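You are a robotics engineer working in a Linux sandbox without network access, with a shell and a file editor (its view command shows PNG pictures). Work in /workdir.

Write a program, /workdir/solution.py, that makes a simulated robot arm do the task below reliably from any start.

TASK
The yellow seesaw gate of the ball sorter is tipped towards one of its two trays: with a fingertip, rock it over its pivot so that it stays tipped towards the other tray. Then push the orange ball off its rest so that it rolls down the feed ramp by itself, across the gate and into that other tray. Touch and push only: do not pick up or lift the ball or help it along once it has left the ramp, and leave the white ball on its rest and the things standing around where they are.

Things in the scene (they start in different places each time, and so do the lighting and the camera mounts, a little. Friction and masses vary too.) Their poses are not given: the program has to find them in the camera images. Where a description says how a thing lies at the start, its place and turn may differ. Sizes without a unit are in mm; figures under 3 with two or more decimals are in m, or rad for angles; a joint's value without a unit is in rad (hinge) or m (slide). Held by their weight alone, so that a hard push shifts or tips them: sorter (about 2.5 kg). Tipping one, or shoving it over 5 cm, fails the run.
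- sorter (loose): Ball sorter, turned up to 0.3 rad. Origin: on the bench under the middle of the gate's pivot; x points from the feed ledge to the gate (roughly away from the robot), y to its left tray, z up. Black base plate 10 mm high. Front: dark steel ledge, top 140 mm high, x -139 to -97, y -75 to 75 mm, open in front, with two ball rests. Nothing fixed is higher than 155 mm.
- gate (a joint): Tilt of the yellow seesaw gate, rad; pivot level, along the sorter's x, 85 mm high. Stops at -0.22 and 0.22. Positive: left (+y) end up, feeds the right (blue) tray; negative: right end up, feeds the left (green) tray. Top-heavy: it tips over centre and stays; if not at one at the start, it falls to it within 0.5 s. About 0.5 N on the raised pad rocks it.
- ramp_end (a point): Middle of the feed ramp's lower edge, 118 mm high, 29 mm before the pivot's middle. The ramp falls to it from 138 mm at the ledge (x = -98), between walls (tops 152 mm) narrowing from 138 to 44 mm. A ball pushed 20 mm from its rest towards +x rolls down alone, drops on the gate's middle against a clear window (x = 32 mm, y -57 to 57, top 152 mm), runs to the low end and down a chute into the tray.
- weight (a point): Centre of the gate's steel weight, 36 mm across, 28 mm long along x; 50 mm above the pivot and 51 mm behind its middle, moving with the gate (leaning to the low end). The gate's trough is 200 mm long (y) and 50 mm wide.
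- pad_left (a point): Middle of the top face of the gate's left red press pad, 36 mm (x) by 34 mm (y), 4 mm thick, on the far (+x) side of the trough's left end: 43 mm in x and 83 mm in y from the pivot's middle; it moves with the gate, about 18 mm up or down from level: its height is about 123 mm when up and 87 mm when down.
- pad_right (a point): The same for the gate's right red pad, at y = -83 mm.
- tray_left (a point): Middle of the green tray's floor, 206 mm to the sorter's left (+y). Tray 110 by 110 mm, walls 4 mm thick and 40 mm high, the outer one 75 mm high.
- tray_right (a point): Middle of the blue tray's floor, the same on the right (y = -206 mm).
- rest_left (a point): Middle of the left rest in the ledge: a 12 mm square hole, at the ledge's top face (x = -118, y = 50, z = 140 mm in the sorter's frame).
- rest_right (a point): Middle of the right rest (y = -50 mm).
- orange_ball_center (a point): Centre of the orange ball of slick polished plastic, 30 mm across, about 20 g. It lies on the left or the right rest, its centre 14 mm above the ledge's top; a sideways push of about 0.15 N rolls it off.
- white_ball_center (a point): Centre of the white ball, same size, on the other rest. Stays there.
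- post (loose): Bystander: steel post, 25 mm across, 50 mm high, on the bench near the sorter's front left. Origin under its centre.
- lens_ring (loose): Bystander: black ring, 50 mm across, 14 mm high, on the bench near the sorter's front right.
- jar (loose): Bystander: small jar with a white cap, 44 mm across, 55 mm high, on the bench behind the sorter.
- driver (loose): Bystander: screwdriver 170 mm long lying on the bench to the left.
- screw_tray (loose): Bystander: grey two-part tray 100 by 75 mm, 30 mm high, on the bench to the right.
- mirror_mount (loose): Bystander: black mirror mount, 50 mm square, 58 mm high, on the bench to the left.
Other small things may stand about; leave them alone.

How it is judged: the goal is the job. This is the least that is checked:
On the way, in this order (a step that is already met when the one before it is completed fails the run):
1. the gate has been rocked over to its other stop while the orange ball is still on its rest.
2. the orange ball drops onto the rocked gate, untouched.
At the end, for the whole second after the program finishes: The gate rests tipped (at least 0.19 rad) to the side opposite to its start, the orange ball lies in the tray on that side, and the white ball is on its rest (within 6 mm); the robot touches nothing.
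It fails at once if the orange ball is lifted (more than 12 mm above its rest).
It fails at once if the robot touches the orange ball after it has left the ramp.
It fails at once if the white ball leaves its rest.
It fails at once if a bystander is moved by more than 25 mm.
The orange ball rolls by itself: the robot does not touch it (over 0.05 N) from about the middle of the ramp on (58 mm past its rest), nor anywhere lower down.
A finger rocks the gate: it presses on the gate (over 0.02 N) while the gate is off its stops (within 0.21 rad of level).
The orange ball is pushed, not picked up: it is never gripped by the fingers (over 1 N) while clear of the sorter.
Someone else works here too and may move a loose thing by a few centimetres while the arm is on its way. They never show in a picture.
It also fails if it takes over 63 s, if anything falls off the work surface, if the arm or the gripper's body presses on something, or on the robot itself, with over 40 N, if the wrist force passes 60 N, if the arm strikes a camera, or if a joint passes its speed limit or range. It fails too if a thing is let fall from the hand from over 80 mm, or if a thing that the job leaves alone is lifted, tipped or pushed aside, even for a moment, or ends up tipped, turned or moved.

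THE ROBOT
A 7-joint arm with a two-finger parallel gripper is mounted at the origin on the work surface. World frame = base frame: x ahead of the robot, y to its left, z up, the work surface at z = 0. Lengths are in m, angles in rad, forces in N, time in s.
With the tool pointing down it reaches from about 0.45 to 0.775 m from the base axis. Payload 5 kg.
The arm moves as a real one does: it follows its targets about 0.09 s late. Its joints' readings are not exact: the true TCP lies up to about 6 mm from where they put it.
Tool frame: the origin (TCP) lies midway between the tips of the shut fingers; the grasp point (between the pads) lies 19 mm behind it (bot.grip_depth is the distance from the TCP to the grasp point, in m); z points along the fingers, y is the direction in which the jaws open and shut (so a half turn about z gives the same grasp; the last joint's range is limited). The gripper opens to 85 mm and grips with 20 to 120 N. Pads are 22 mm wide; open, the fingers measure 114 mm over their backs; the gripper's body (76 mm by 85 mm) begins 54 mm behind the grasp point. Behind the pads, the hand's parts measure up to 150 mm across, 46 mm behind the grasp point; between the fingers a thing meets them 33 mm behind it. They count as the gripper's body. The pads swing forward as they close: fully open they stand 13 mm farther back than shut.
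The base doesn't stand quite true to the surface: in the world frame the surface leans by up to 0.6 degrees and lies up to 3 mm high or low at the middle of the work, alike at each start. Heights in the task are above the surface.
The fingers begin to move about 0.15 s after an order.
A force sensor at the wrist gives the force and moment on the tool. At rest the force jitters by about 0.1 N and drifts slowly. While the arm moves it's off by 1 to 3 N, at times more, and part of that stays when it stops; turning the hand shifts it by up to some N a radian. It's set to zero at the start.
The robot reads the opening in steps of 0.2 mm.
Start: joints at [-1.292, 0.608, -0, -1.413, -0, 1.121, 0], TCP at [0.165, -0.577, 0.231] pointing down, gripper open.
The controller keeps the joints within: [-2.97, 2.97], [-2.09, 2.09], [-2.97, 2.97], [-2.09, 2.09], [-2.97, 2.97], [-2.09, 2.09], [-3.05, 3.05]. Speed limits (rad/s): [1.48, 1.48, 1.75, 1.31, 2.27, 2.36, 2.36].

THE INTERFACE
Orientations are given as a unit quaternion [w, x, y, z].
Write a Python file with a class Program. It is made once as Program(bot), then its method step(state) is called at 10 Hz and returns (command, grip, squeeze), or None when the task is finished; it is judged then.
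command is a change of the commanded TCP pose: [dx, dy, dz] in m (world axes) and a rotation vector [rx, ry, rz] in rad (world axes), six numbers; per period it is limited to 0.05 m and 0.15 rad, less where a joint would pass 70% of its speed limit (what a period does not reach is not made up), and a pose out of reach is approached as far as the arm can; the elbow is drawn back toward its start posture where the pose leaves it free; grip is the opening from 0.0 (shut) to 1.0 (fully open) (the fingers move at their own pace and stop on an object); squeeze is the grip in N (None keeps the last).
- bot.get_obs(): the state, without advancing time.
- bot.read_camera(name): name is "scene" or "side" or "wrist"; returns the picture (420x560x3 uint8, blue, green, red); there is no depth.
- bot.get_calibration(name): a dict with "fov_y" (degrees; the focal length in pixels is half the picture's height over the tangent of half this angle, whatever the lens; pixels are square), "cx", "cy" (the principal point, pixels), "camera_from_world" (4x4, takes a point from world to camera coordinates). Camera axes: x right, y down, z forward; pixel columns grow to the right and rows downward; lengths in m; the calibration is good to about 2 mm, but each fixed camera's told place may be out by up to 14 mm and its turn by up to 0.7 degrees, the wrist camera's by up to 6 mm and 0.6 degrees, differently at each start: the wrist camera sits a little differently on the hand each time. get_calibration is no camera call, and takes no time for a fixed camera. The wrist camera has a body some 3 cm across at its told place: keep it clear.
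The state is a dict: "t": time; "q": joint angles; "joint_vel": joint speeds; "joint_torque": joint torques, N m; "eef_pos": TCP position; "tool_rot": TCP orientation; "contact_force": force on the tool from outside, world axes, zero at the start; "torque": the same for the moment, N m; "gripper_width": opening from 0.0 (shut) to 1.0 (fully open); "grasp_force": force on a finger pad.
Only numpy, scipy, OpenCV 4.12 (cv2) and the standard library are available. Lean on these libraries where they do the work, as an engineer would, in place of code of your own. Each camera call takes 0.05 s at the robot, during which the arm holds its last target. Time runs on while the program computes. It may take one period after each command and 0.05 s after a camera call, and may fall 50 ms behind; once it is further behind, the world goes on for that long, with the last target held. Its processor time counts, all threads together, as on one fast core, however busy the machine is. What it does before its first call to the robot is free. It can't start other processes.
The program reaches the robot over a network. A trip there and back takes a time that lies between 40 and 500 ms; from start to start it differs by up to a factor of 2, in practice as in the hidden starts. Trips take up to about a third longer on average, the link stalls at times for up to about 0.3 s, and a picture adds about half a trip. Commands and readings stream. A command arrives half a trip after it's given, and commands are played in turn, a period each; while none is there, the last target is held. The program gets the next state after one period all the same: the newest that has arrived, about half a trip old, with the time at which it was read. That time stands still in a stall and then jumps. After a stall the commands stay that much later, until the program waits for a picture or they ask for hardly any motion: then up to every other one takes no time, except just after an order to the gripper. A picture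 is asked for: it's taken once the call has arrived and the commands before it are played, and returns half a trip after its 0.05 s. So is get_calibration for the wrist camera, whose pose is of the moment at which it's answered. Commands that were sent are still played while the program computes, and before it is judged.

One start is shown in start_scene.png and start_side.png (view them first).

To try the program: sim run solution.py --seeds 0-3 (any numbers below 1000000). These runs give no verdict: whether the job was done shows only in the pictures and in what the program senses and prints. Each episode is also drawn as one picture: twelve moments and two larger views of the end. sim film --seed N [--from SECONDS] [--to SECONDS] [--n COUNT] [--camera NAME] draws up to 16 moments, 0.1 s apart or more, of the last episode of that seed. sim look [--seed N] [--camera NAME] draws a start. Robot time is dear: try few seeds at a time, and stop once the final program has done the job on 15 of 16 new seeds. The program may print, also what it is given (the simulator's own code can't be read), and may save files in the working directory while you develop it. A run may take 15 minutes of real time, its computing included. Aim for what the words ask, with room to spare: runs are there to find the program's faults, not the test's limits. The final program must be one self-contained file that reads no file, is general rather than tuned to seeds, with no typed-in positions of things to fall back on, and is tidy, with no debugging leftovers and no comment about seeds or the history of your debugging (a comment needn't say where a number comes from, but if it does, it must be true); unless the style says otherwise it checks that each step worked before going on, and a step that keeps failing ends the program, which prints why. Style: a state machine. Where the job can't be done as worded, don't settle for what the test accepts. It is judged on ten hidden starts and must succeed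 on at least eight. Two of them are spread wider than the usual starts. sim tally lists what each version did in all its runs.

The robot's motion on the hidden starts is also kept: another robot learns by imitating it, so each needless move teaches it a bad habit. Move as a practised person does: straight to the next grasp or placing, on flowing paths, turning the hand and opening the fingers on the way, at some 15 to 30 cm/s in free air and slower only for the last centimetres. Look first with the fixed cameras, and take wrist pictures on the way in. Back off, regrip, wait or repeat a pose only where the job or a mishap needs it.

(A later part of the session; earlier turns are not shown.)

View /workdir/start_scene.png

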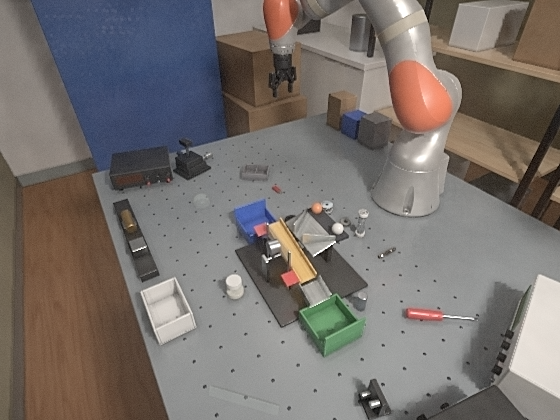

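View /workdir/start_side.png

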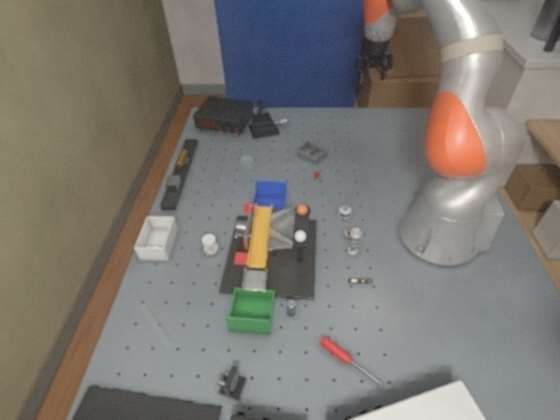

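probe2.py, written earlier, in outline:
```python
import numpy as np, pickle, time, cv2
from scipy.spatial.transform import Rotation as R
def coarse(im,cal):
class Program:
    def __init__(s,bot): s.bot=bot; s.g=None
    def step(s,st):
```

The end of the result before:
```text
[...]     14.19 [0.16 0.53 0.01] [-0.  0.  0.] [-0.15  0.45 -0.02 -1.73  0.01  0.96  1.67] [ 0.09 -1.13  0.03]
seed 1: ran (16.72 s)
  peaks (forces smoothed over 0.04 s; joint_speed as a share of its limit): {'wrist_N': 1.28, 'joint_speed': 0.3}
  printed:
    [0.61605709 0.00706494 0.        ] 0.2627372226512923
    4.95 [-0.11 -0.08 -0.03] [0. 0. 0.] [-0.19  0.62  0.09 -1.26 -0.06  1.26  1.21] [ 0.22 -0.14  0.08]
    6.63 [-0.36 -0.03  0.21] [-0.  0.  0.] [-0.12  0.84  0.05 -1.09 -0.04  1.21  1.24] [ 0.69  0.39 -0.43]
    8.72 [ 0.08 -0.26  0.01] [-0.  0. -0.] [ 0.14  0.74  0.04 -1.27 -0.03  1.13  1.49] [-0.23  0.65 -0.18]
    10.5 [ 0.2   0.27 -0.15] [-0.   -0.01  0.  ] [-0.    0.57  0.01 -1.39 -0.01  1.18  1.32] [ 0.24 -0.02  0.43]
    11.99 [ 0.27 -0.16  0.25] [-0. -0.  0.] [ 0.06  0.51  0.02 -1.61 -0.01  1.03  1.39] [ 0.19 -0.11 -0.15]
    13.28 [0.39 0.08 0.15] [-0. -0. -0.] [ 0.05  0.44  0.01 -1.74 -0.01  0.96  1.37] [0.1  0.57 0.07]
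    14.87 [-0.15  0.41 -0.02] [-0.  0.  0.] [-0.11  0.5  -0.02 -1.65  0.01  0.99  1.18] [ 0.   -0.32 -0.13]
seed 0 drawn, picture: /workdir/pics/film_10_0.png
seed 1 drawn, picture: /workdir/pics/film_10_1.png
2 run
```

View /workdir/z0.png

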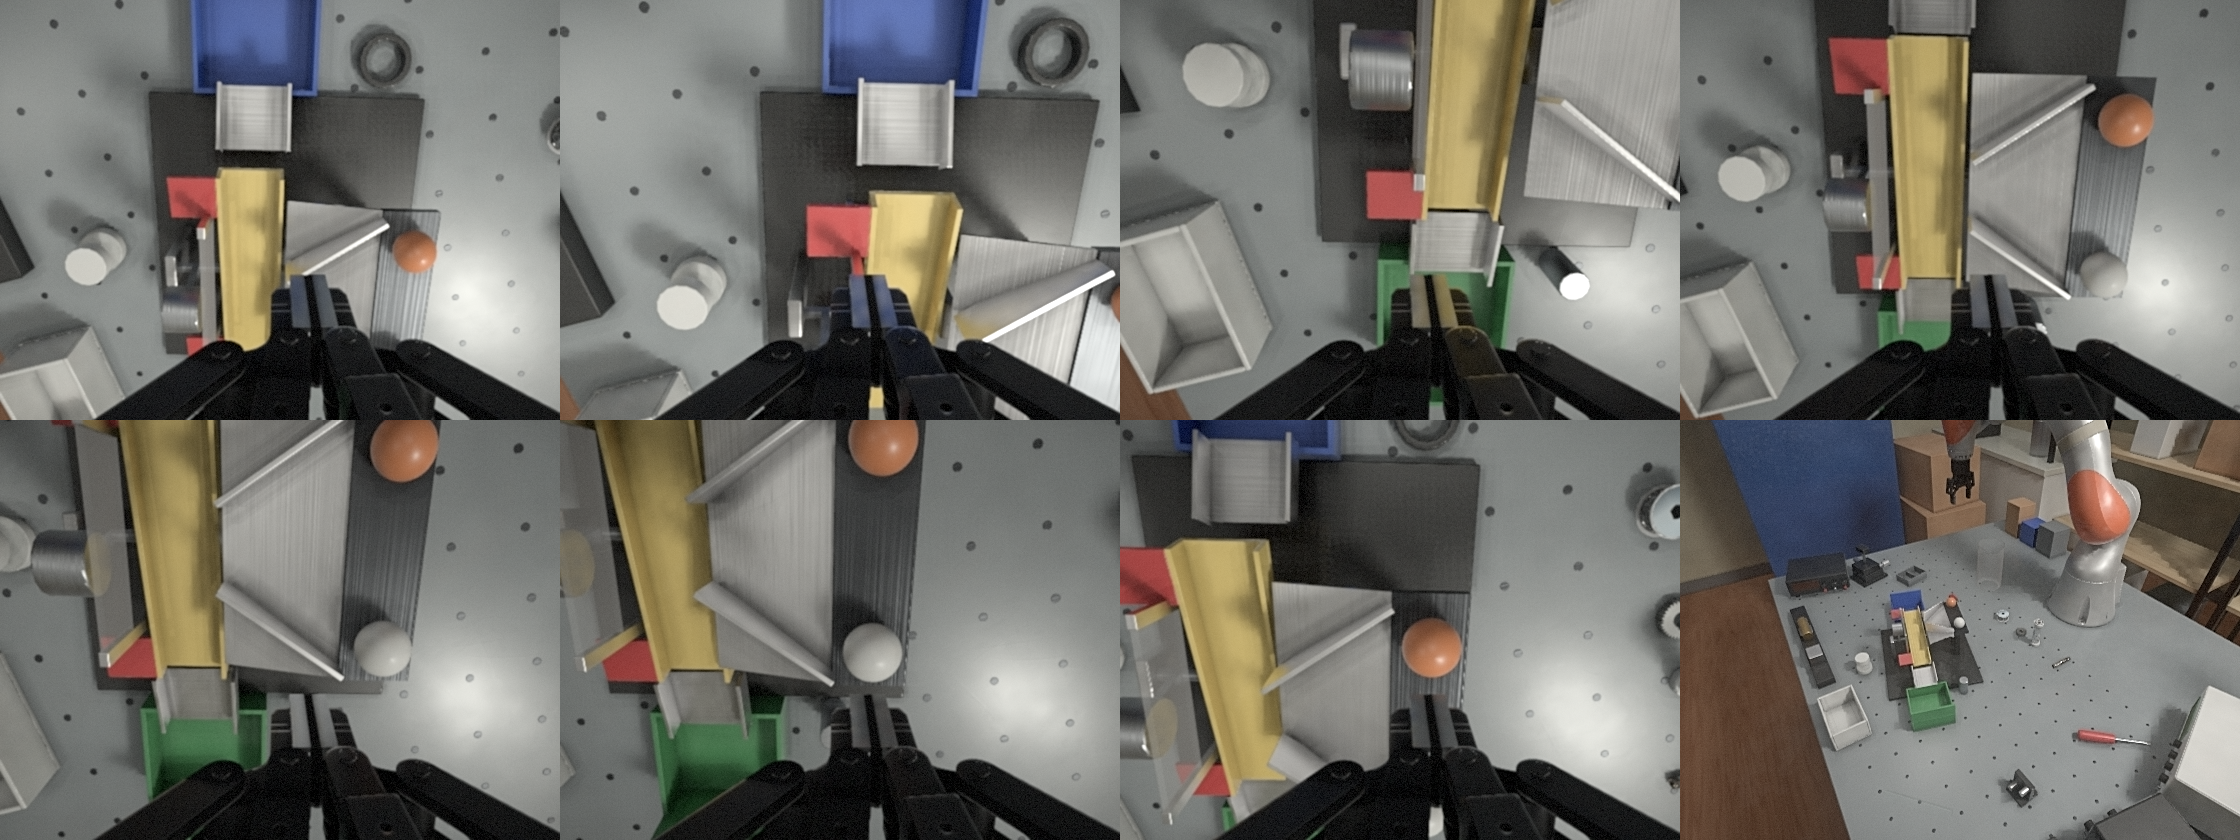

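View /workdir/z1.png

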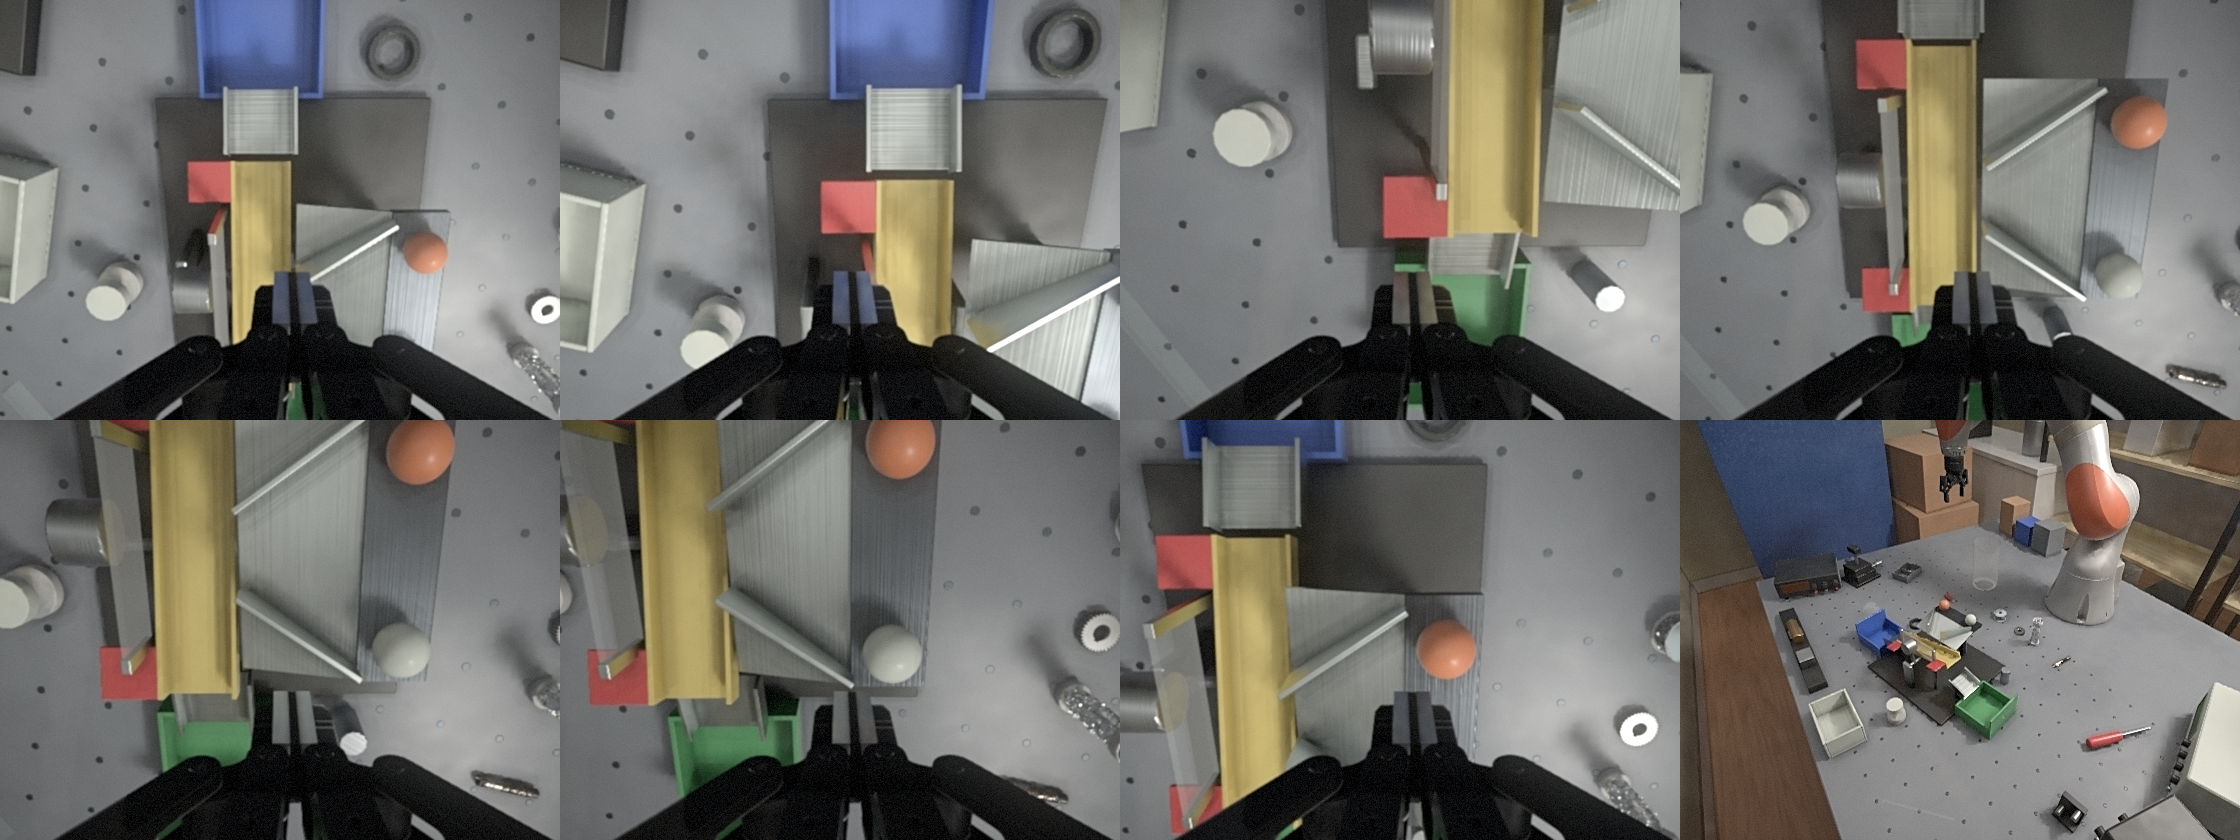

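```bash
cd /workdir; cat > v.py <<'E'
import pickle,glob,cv2,numpy as np
D=[pickle.load(open(f,'rb')) for f in sorted(glob.glob('data/v_*'))]
cv2.imwrite('z0.png',cv2.resize(np.hstack([D[0]['views'][1]['im'],D[1]['views'][6]['im']]),None,fx=1.8,fy=1.8,interpolation=cv2.INTER_CUBIC))
from scipy.spatial.transform import Rotation as R
P=[pickle.load(open(f,'rb')) for f in sorted(glob.glob('data/p_*'))]
r=[]
for d in P[:6]:
    im=(255*(d['wrist']/255.)**.6).astype('u1');r.append(np.hstack([im[255:405,110:220],im[255:405,390:500]]))
cv2.imwrite('z1.png',cv2.resize(np.vstack([np.hstack(r[:3]),np.hstack(r[3:])]),None,fx=3,fy=3,interpolation=cv2.INTER_CUBIC))
E
python3 v.py
```

View /workdir/z0.png

View /workdir/z1.png

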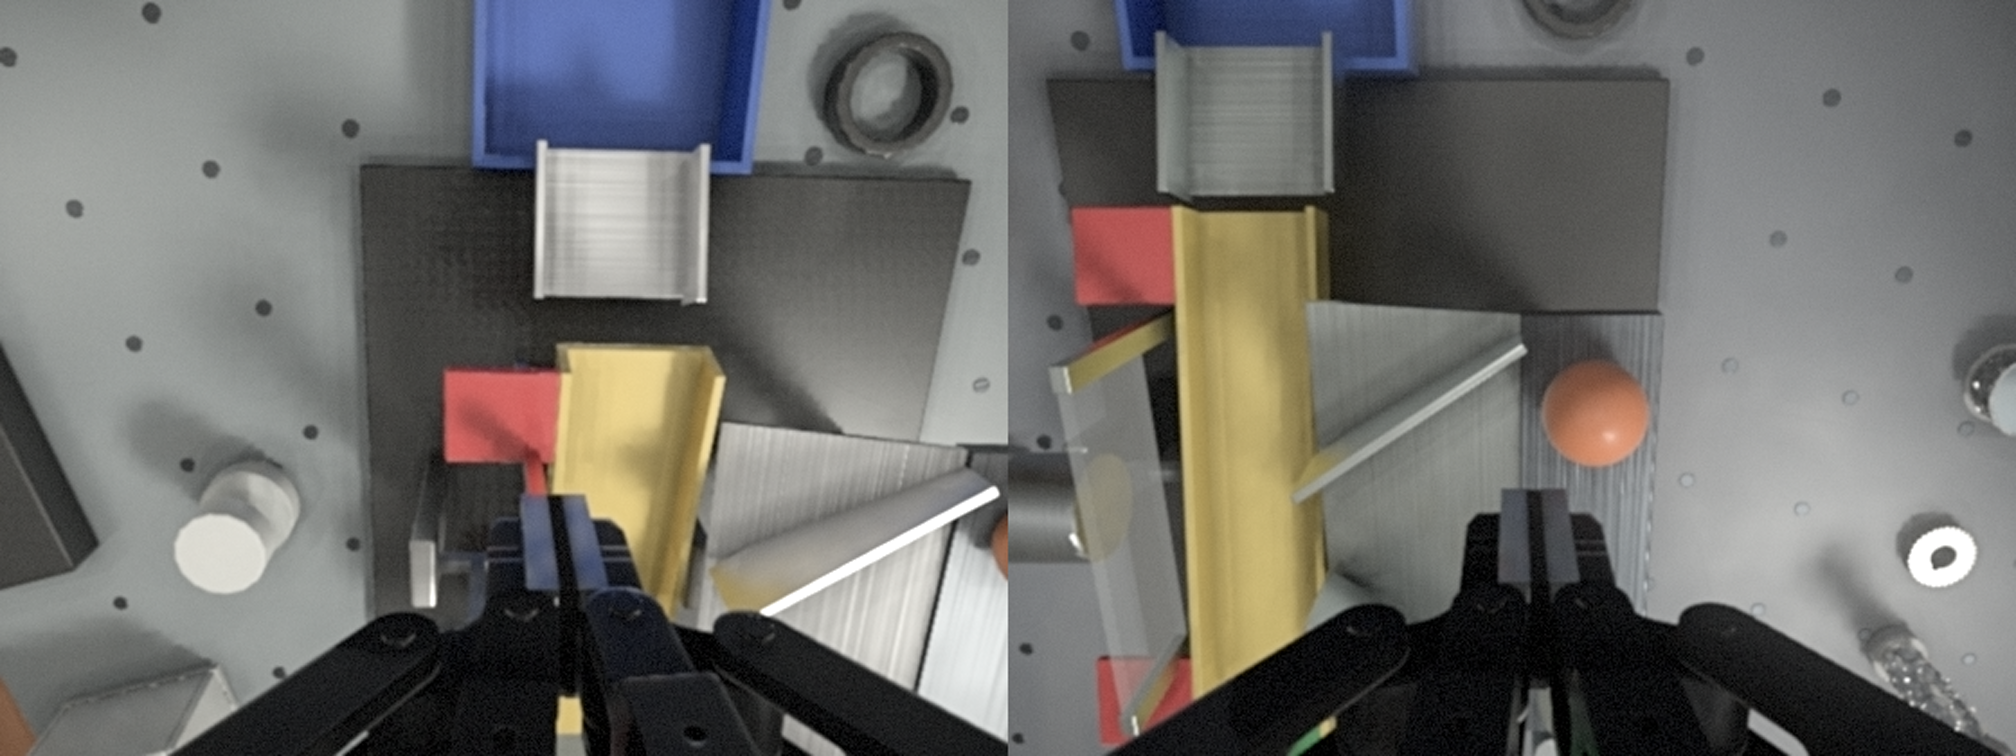

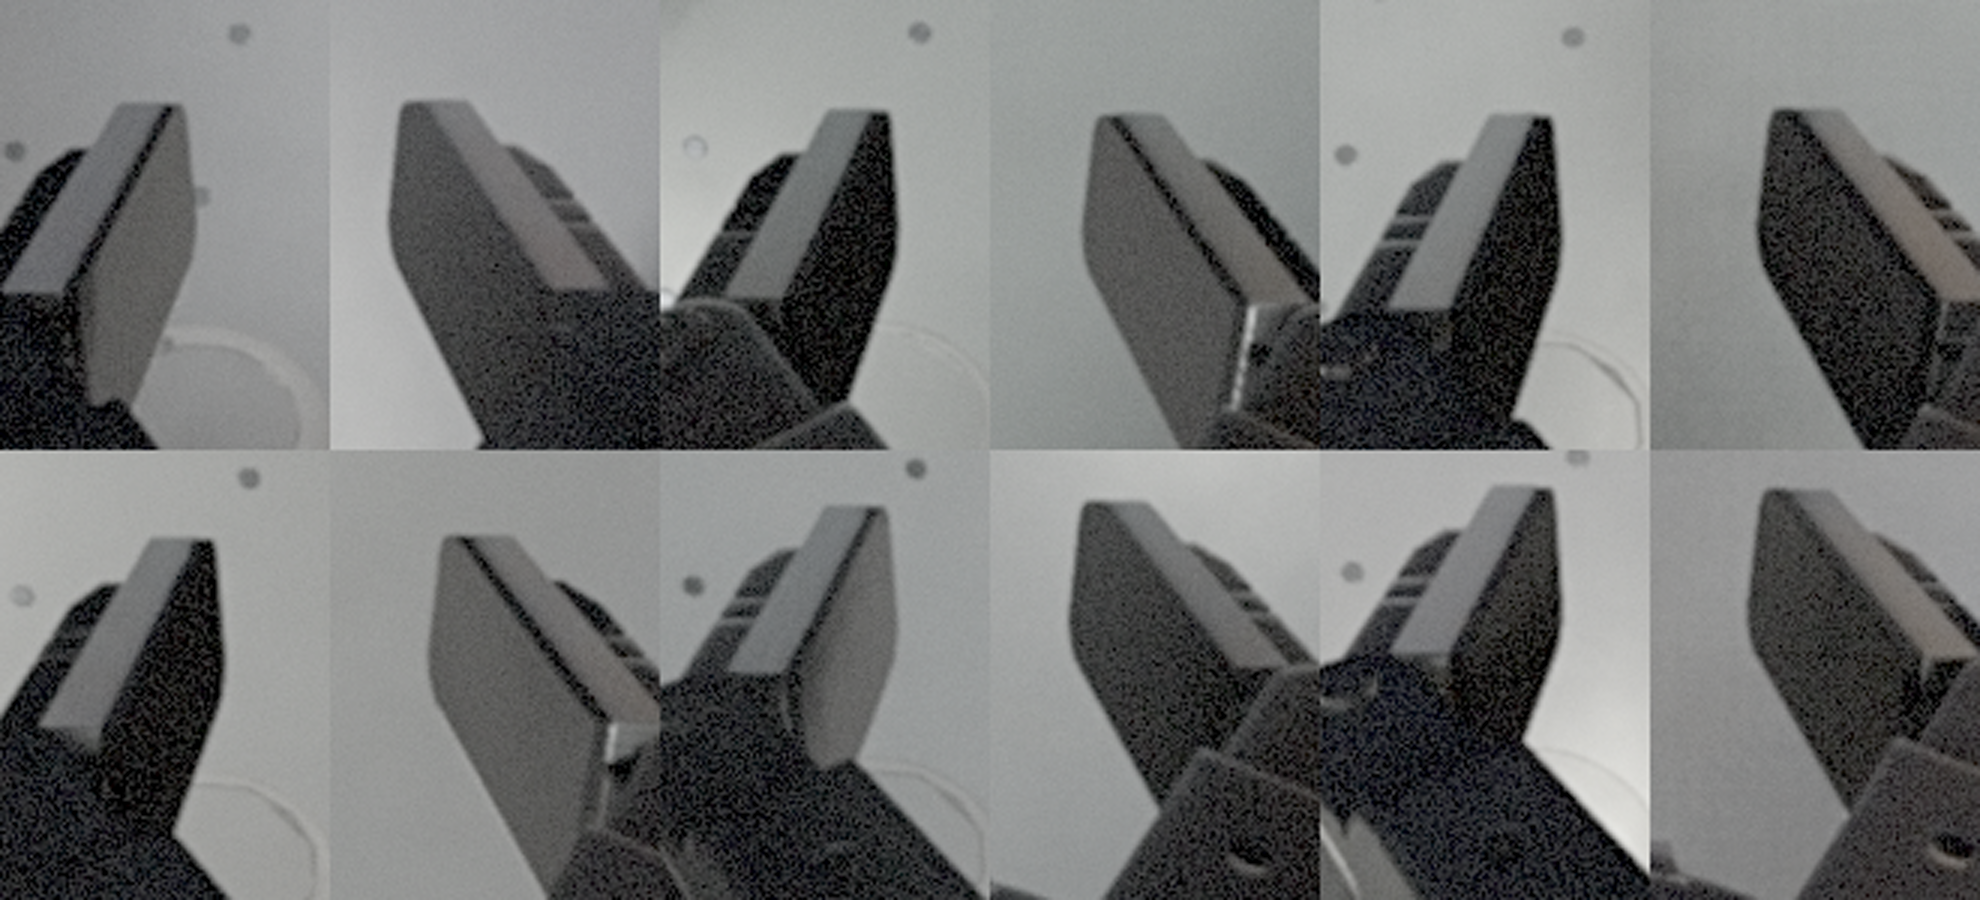

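```bash
cd /workdir; cat > vis.py <<'E'
import itertools
from collections import namedtuple

import cv2
import numpy as np
from scipy.optimize import least_squares
from scipy.spatial.transform import Rotation

cv2.setNumThreads(1)

MM = 1e-3
LEFT, RIGHT = 1, -1
GATE_STOP = 0.22
PIVOT = np.array([0, 0, 85]) * MM
BALL_RADIUS = 15 * MM
TRAY_Y = 206 * MM
G = dict(bx0=-145,bx1=85,by=150,tr=55,ty=206,gx=25,gy=100,gz0=3,gz1=20,gf=7)

def box(x, y, z):
    """Corners of a box whose ranges are given in mm."""
    return np.array(list(itertools.product(x, y, z)), float) * MM

def rest(side):
    return np.array([-118, 50 * side, 154]) * MM

def on_gate(points, raised):
    return Rotation.from_rotvec([GATE_STOP * raised, 0, 0]).apply(points) + PIVOT

def sphere():
    k = np.arange(400) + 0.5
    z, turn = 1 - k / 200, k * np.pi * (3 - np.sqrt(5))
    return 1.003*BALL_RADIUS * np.c_[np.sqrt(1 - z * z) * np.cos(turn), np.sqrt(1 - z * z) * np.sin(turn), z]

def sorter_solids(raised, orange_side):
    g=G
    solids = [("dark", box((g['bx0'], g['bx1']), (-g['by'], g['by']), (0, 10)))]
    t=g['tr'];ty=g['ty']
    for side, colour in ((LEFT, "green"), (RIGHT, "blue")):
        solids += [(colour, box((-t, t), ((ty-t) * side, (ty+t) * side), (0, 40))),
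                   (colour, box((-t, t), ((ty+t-4) * side, (ty+t) * side), (0, 75))),
                   (None, box((-32, 32), (102 * side, 165 * side), (42, 78)))]
    x,y=g['gx'],g['gy']
    solids += [("yellow", on_gate(box((-x, x), (-y, y), (g['gz0'], g['gf'])), raised))]
    solids += [("yellow", on_gate(box(xs, (-y, y), (g['gz0'], g['gz1'])), raised)) for xs in ((-x, -x+3), (x-3, x))]
    solids += [("red", on_gate(box((25, 61), (66 * side, 100 * side), (16, 20)), raised)) for side in (LEFT, RIGHT)]
    solids += [(None, on_gate(box((37, 65), (-18, 18), (0, 68)), raised)),
               (None, box((29, 35), (-61, 61), (90, 152))),
               (None, np.r_[box((-139, -97), (-76, 76), (128, 142)), box((-29,), (-76, 76), (114, 118)), box((-29,),(-25,25),(152,)), box((-98,),(-72,72),(152,))]),
               (None, rest(-orange_side) + sphere()),
               ("orange", rest(orange_side) + sphere())]
    return solids

def to_world(pose, points):
    c, s = np.cos(pose[3]), np.sin(pose[3])
    return np.asarray(points) @ np.array([[c, s, 0], [-s, c, 0], [0, 0, 1]]) + pose[:3]

class View:
    def __init__(self, image, calibration, camera_from_world, hidden=None):
        self.focal = image.shape[0] / 2 / np.tan(np.radians(calibration["fov_y"]) / 2)
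        self.centre = np.array([calibration["cx"], calibration["cy"]])
        self.rot, self.shift = camera_from_world[:3, :3], camera_from_world[:3, 3]
        self.shape = image.shape[:2]
        self.hidden = hidden
        smooth = cv2.GaussianBlur(image, (3, 3), 0)
        b, g, r = cv2.split(smooth.astype(np.float32))
        self.shade = {"red": r - g, "orange": r - g, "yellow": g - b, "green": g - r, "blue": b - r, "dark": -g}
        h, s, v = cv2.split(cv2.cvtColor(smooth, cv2.COLOR_BGR2HSV))
        warm = ((h < 13) | (h > 168)) & (s > 80) & (v > 40)
        self.mask = {"red": warm, "orange": warm,
                     "yellow": (h >= 13) & (h < 36) & (s > 70) & (v > 40),
                     "green": (h > 45) & (h < 85) & (s > 58) & (v > 20),
                     "blue": (h > 100) & (h < 130) & (s > 100) & (v > 20)}

    def project(self, points):
        p = points @ self.rot.T + self.shift
        return self.centre + self.focal * p[..., :2] / p[..., 2:]

    def at_height(self, pixel, z):
        eye = -self.rot.T @ self.shift
        ray = self.rot.T @ np.r_[(pixel - self.centre) / self.focal, 1]
        return eye + ray * (z - eye[2]) / ray[2]

    def blobs(self, colour, z, least):
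        _, _, stats, centres = cv2.connectedComponentsWithStats(self.mask[colour].astype(np.uint8))
        return [(self.at_height(c, z), a) for c, a in zip(centres[1:], stats[1:, cv2.CC_STAT_AREA]) if a >= least]

    def render(self, solids, place):
        labels = np.full(self.shape, -1, np.int16)
        outlines = []
        for k, (_, corners) in enumerate(solids):
            pixels = self.project(place(corners)).astype(np.float32)
            order = cv2.convexHull(pixels, returnPoints=False)[:, 0]
            cv2.fillConvexPoly(labels, np.round(pixels[order] * 16).astype(np.int32), k, shift=4)
            outlines.append((corners[order], pixels[order]))
        if self.hidden is not None:
            cv2.fillPoly(labels, [self.hidden], len(solids))
        return labels, outlines

def lookup(image, pixels, outside):
    pixels = pixels.astype(np.float32)
    return cv2.remap(image, pixels[..., 0], pixels[..., 1], cv2.INTER_NEAREST, borderValue=outside)

def visible_edges(view, solids, place, spacing):
    labels, outlines = view.render(solids, place)
    colours = np.array([c or "" for c, _ in solids] + ["", "none"])
    parts = []
    for k, (corners, pixels) in enumerate(outlines):
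        if not colours[k]:
            continue
        sides = np.roll(pixels, -1, 0) - pixels
        lengths = np.linalg.norm(sides, axis=1)
        ends = np.cumsum(lengths)
        along = np.arange(0.5, ends[-1], spacing * (3 if colours[k] in ("dark","blue","green") else 1))
        i = np.searchsorted(ends, along)
        share = (ends[i] - along) / lengths[i]
        points = corners[i] * share[:, None] + np.roll(corners, -1, 0)[i] * (1 - share[:, None])
        normals = sides[i, ::-1] * [1, -1] / lengths[i, None]
        probes = view.project(place(points))[:, None] + normals[:, None] * np.array([[-2], [2], [5]])
        found = lookup(labels, probes, len(solids))
        keep = (colours[found[:, 0]] == colours[k]) & np.all((found[:, 1:] < k) & (colours[found[:, 1:]] != colours[k]), 1)
        parts.append((points[keep], normals[keep], np.full(keep.sum(), colours[k],dtype=colours.dtype)))
    return [np.concatenate(p) for p in zip(*parts)]

def find_edges(view, pixels, normals, colours, reach):
    steps = np.arange(-reach - 1, reach + 1.1, 0.5)
    grid = (pixels[:, None] + normals[:, None] * steps[:, None]).astype(np.float32)
    profile = np.zeros(grid.shape[:2], np.float32)
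    for colour in set(colours):
        rows = colours == colour
        profile[rows] = cv2.remap(view.shade[colour], grid[rows, :, 0], grid[rows, :, 1], cv2.INTER_LINEAR, borderMode=cv2.BORDER_REPLICATE)
    fall = profile[:, :-4] - profile[:, 4:]
    best = fall.max(1)
    weight = np.clip(fall - 0.7 * best[:, None], 0, None) * (abs(np.arange(fall.shape[1]) - fall.argmax(1)[:, None]) <= 3)
    offset = weight @ steps[2:-2] / (weight.sum(1) + 1e-9)
    return pixels + normals * offset[:, None], best > 5

def fit_sorter(view, solids, pose, reaches, spacing, z_sigma=5*MM):
    for reach in reaches:
        points, normals, colours = visible_edges(view, solids, lambda p: to_world(pose, p), spacing)
        if len(points) < 20: return pose, 0., None
        edges, sharp = find_edges(view, view.project(to_world(pose, points)), normals, colours, reach)
        def misfit(p):
            return np.sum((view.project(to_world(p, points)) - edges) * normals, 1)
        pose = least_squares(lambda p: np.r_[misfit(p)[sharp], p[2] / z_sigma*.5], pose, loss="cauchy", f_scale=reach / 5, x_scale=[1, 1, 1, 10], max_nfev=12, ftol=1e-3).x
    return pose, np.mean(sharp & (abs(misfit(pose)) < 1.5)), (points,normals,colours,edges,sharp,misfit(pose))

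def finger_edges():
    pts=[]
    for side in (1,-1):
        for a,b,n in (((11,44,-13),(11,48,-13),6),((7,42.5,-13),(-7,42.5,-13),12),((-11,42.5,-18),(-11,42.5,-38),12)):
            pts.append((np.linspace(a,b,n)*[1,side,1]*MM,np.array([0,46*side,-25])*MM))
    return pts

def mount_shift(view):
    """view: tool frame"""
    P,N=[],[]
    for pts,inside in finger_edges():
        px=view.project(pts);t=px[-1]-px[0];n=np.array([t[1],-t[0]])/np.linalg.norm(t)
        n*=np.sign(n@(px.mean(0)-view.project(inside)))
        P.append(pts);N.append(np.tile(n,(len(pts),1)))
    P,N=np.concatenate(P),np.concatenate(N);C=np.full(len(P),"dark")
    grid=np.array(list(itertools.product(np.arange(-9,9.1,1),np.arange(-9,9.1,1),np.arange(-9,9.1,2))))*MM
    px=view.project(P+grid[:,None])
    sh=view.shade['dark']
    shift=grid[np.clip(lookup(sh,px-3*N,0)-lookup(sh,px+3*N,0),-20,20).sum(1).argmax()]
    for reach in (5,3):
        edges,sharp=find_edges(view,view.project(P+shift),N,C,reach)
        misfit=lambda d:np.sum((view.project(P+d)-edges)*N,1)
        shift=least_squares(lambda d:misfit(d)[sharp],shift,loss='cauchy').x
    return shift,np.mean(sharp&(abs(misfit(shift))<1.5)),misfit(shift)

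HAND=np.array([[0,420],[150,322],[232,312],[245,268],[270,248],[340,248],[365,268],[380,312],[460,322],[560,385],[560,420]],np.int32)
def tool_T(st):
    T=np.eye(4);T[:3,:3]=Rotation.from_quat(st['tool_rot'],scalar_first=True).as_matrix();T[:3,3]=st['eef_pos'];return T
E
cat > t1.py <<'E'
from vis import *
import pickle,glob,time
from probe2 import coarse
np.set_printoptions(precision=2,suppress=True,linewidth=200)
for f in sorted(glob.glob('data/p_*')):
    d=pickle.load(open(f,'rb'));E=d['wrist_cal']['camera_from_world']@tool_T(d['st']);t=time.process_time()
    s,q,m=mount_shift(View(d['wrist'],d['wrist_cal'],E));print(s*1e3,q,[round(x.mean(),1) for x in np.split(m,[6,18,30,36,48])],time.process_time()-t)
ALL=[]
for k,f in enumerate(sorted(glob.glob('data/v_*'))):
    d=pickle.load(open(f,'rb'));E=d['wrist_cal']['camera_from_world']@tool_T(d['st'])
    s,q,m=mount_shift(View(d['wrist'],d['wrist_cal'],E));E[:3,3]+=E[:3,:3]@s
    o,yaw=coarse(d['side'],d['side_cal']);sol=sorter_solids([-1,1][k],-1);I=[]
    for v in d['views']:
        V=View(v['im2'],d['wrist_cal'],E@np.linalg.inv(tool_T(v['ob2'])),HAND);t=time.process_time()
        p,q,x=fit_sorter(V,sol,np.r_[o,yaw],(25,12,6,3),4);print(p*1e3,q,len(x[0]),time.process_time()-t);ALL.append((V,k,p))
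        im=v['im2'].copy()
        for a,e in zip(V.project(to_world(p,x[0])),x[5]):cv2.circle(im,tuple(np.round(a).astype(int)),1,(0,255,0) if abs(e)<1.5 else (255,0,255),-1)
        for c,h in V.render(sol,lambda P:to_world(p,P))[1]:cv2.polylines(im,[np.round(h).astype('i4')],True,(255,255,0),1) if v is d['views'][3] else 0
        cv2.polylines(im,[HAND],True,(0,0,255))
        I.append(im)
        if v is d['views'][1]:
            for u in ([(201,92),(538,101)],[(209,99),(546,99)])[k]:print('  base',(Rotation.from_euler('z',-p[3]).apply(V.at_height(np.array(u),p[2]+.01)-p[:3]))*1e3)
    I.append(im*0);cv2.imwrite('z%d.png'%k,np.vstack([np.hstack(I[:4]),np.hstack(I[4:])]))
E
python3 t1.py
```

View /workdir/z0.png

```text
[-2.99 -4.32 -3.25] 0.5833333333333334 [np.float64(0.2), np.float64(-0.3), np.float64(2.6), np.float64(1.2), np.float64(-0.3), np.float64(2.4)] 0.03142022499999997
[-3.51  0.26 -1.37] 0.8 [np.float64(3.4), np.float64(0.0), np.float64(0.0), np.float64(3.4), np.float64(-0.4), np.float64(0.5)] 0.020062742999999994
[-3.84  1.17 -3.65] 0.7 [np.float64(0.4), np.float64(-0.2), np.float64(2.8), np.float64(2.1), np.float64(-0.4), np.float64(0.6)] 0.021826223999999894
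[-0.48 -0.46 -4.38] 0.6833333333333333 [np.float64(0.3), np.float64(-0.2), np.float64(2.8), np.float64(1.0), np.float64(-0.4), np.float64(1.3)] 0.022675235999999988
[ 0.2  -0.46  2.94] 0.6166666666666667 [np.float64(0.2), np.float64(-0.3), np.float64(2.7), np.float64(1.8), np.float64(-0.3), np.float64(0.9)] 0.027870551999999993
[3.26 0.9  0.87] 0.5333333333333333 [np.float64(1.5), np.float64(-0.3), np.float64(2.3), np.float64(0.2), np.float64(-0.2), np.float64(1.3)] 0.02321208699999988
[ 1.27  1.43 -5.89] 0.8 [np.float64(1.0), np.float64(-0.1), np.float64(0.1), np.float64(-2.0), np.float64(0.1), np.float64(-0.1)] 0.020137642999999983
[-0.47 -1.97 -4.15] 0.5833333333333334 [np.float64(0.3), np.float64(-0.3), np.float64(2.5), np.float64(1.5), np.float64(-0.4), np.float64(1.3)] 0.02267272599999992
[ 625.19  -73.12    2.42 -285.41] 0.7581699346405228 153 0.015383557999999908
[ 624.72  -73.12    1.62 -282.32] 0.5958904109589042 146 0.014949367999999907
  base [ 105.83 -149.42   10.  ]
  base [-157.35 -145.56   10.  ]
[ 625.77  -73.39    3.87 -294.58] 0.8121546961325967 181 0.015560008000000014
[ 625.36  -73.56    2.51 -295.57] 0.7786561264822134 253 0.01528212799999995
[ 625.52  -74.21    5.38 -297.28] 0.6952380952380952 105 0.01614918899999984
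[ 624.82  -74.29    5.71 -298.2 ] 0.6545454545454545 110 0.016905968999999965
[ 623.48  -73.81    8.58 -278.63] 0.5374149659863946 147 0.017025260000000042
[616.06   3.4    3.78 272.23] 0.7653631284916201 179 0.01427027599999997
[616.82   3.75   3.   269.11] 0.8235294117647058 170 0.01393976600000002
  base [ 105.   -150.06   10.  ]
  base [-157.34 -148.29   10.  ]
[616.54   3.23   2.77 267.8 ] 0.764367816091954 174 0.013999156000000124
[616.03   3.72   3.41 266.69] 0.8346456692913385 254 0.014877546999999991
[616.5    3.08   2.89 264.42] 0.8273381294964028 139 0.01398399600000011
[616.01   2.71   2.79 264.12] 0.8201438848920863 139 0.014812156999999937
[616.1    3.4    3.37 267.41] 0.7277777777777777 180 0.01449996600000003
```

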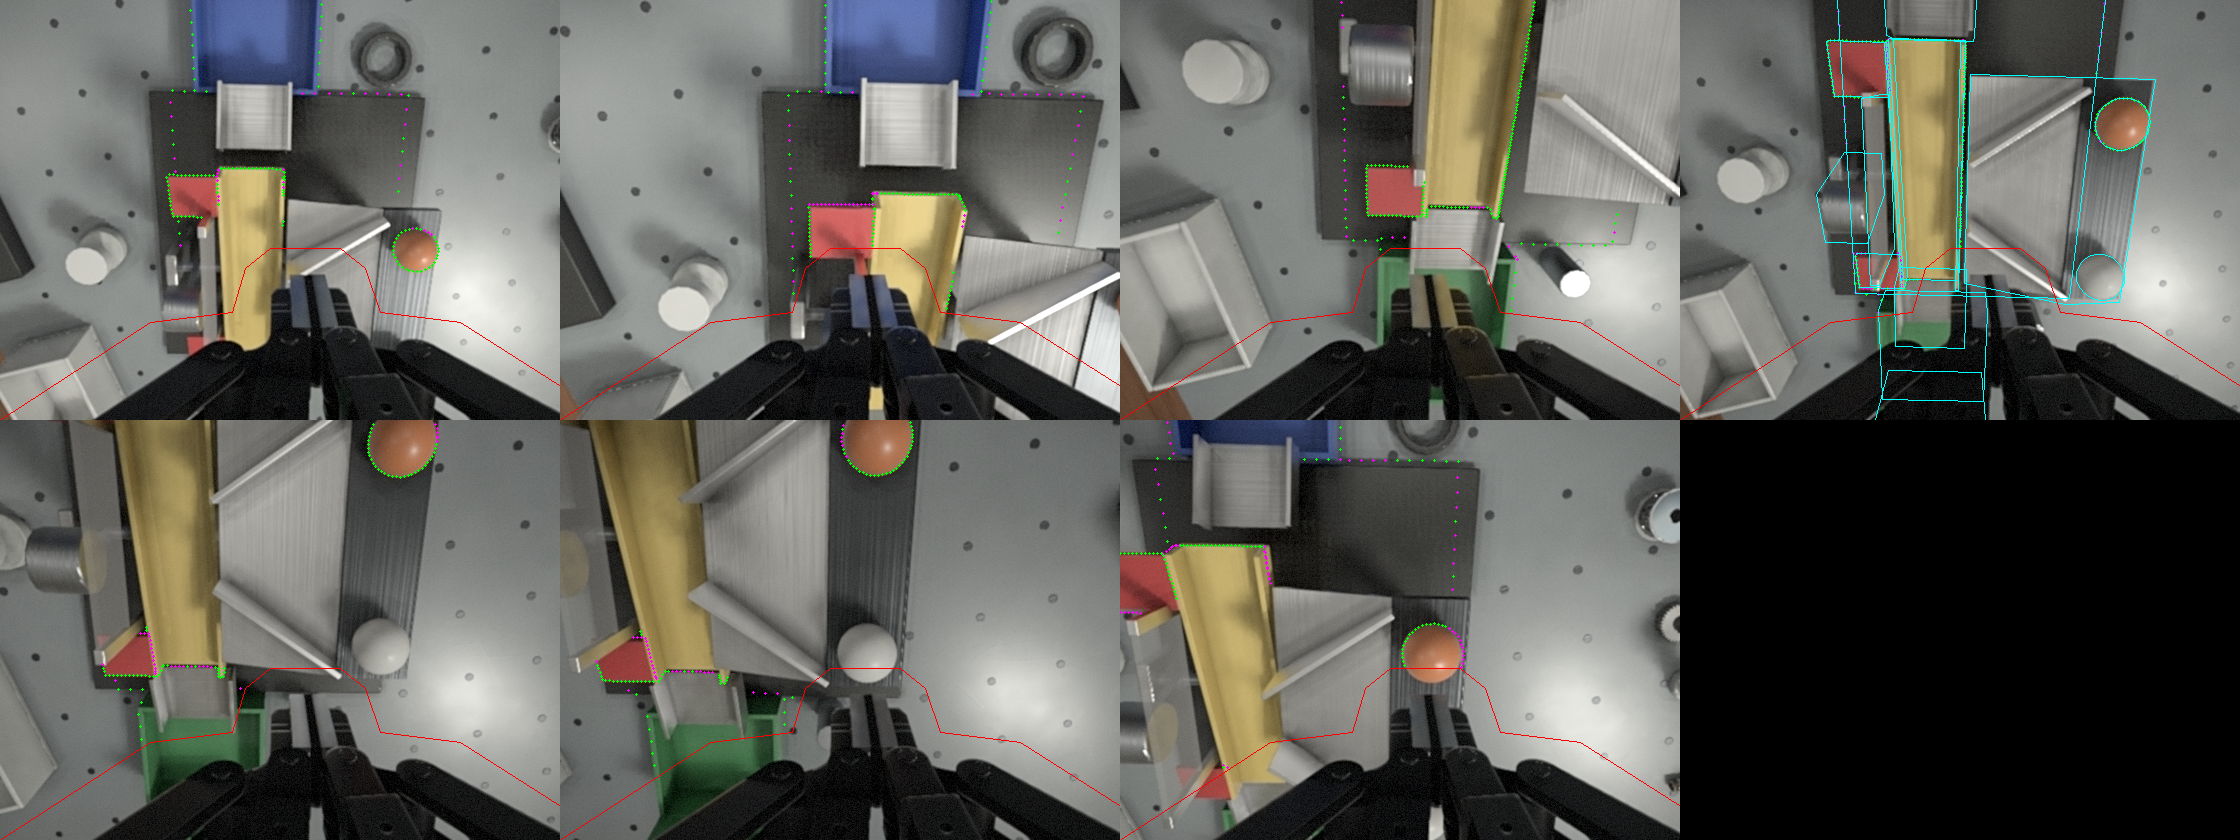

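```bash
cd /workdir; sed -i 's/bx0=-145,bx1=85/bx0=-158,bx1=105/' vis.py; cat > t2.py <<'E'
from vis import *
import vis,pickle,glob,time
from probe2 import coarse
np.set_printoptions(precision=2,suppress=True,linewidth=200)
ALL=[]
for k,f in enumerate(sorted(glob.glob('data/v_*'))):
    d=pickle.load(open(f,'rb'));E=d['wrist_cal']['camera_from_world']@tool_T(d['st'])
    o,yaw=coarse(d['side'],d['side_cal']);sol=sorter_solids([-1,1][k],-1)
    for v in d['views']:
        V=View(v['im2'],d['wrist_cal'],E@np.linalg.inv(tool_T(v['ob2'])),HAND)
        p,q,x=fit_sorter(V,sol,np.r_[o,yaw],(25,12,6,3),4);ALL.append((V,k,p,E,tool_T(v['ob2'])))
keys=list(G)
def sample(V,sol,p):
    P,N,C=visible_edges(V,sol,lambda X:to_world(p,X),3);e,s=find_edges(V,V.project(to_world(p,P)),N,C,5);return P[s],N[s],C[s],e[s]
data=[sample(V,sorter_solids([-1,1][k],-1),p) for V,k,p,E,T in ALL]
def deform(P,C,g,k):
    P=P.copy();r=[-1,1][k]
    m=C=='dark';P[m,0]+=np.where(P[m,0]<-.157,g[0],np.where(P[m,0]>.104,g[1],0));P[m,1]+=np.sign(P[m,1])*(abs(P[m,1])>.149)*g[2]
    m=(C=='blue')|(C=='green');P[m,0]+=np.sign(P[m,0])*(abs(P[m,0])>.054)*g[3]
    m=(C=='yellow')|(C=='red');Q=Rotation.from_rotvec([-.22*r,0,0]).apply(P[m]-PIVOT);y=C[m]=='yellow'
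    Q[:,2]+=y*np.where(Q[:,2]<.0031,g[4],np.where(abs(Q[:,2]-.007)<1e-4,g[5],0));P[m]=on_gate(Q,r)
    return P
def res(x):
    out=[]
    for (V,k,p,E,T),(P,N,C,e) in zip(ALL,data):
        z=x[10*k:10*k+10];W=to_world(z[:4],deform(P,C,x[20:26],k));c=(W-T[:3,3])@T[:3,:3]+z[4:7]
        c=Rotation.from_rotvec(z[7:10]).apply(c@E[:3,:3].T+E[:3,3]);u=c[:,:2]/c[:,2:];u=u*(1+x[27]+x[26]*(u**2).sum(1)[:,None])
        out.append(((V.centre+V.focal*u-e)*N).sum(1))
    return np.r_[np.concatenate(out),x[4:7]*300,x[14:17]*300]
x0=np.zeros(28);x0[:4]=ALL[3][2];x0[10:14]=ALL[10][2]
r=least_squares(res,x0,loss='cauchy',x_scale='jac');print(r.x[:10]*1e3,r.x[10:20]*1e3,r.x[20:26]*1e3,r.x[26:]*1e3,np.median(abs(r.fun)),np.median(abs(res(x0))),sep='\n')
C=np.concatenate([d[2] for d in data])
for c in set(C):print(c,np.median(r.fun[:len(C)][C==c]).round(2),np.median(abs(r.fun[:len(C)][C==c])).round(2))
E
python3 t2.py
```

```text
[ 622.49  -70.26    6.56 -292.26   -0.      0.01    0.01   -6.15   -9.71    0.7 ]
[618.85   6.72   6.07 268.34   0.    -0.    -0.    -1.76  -4.46   1.74]
[-5.18  0.95 -0.1   0.33 -1.32 -2.28]
[-11.     0.49]
0.5949661773775866
1.18168491373148
yellow -0.11 0.53
orange 0.42 0.47
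green -0.47 1.24
dark -0.13 0.7
red 0.43 0.66
blue -0.01 0.73
```

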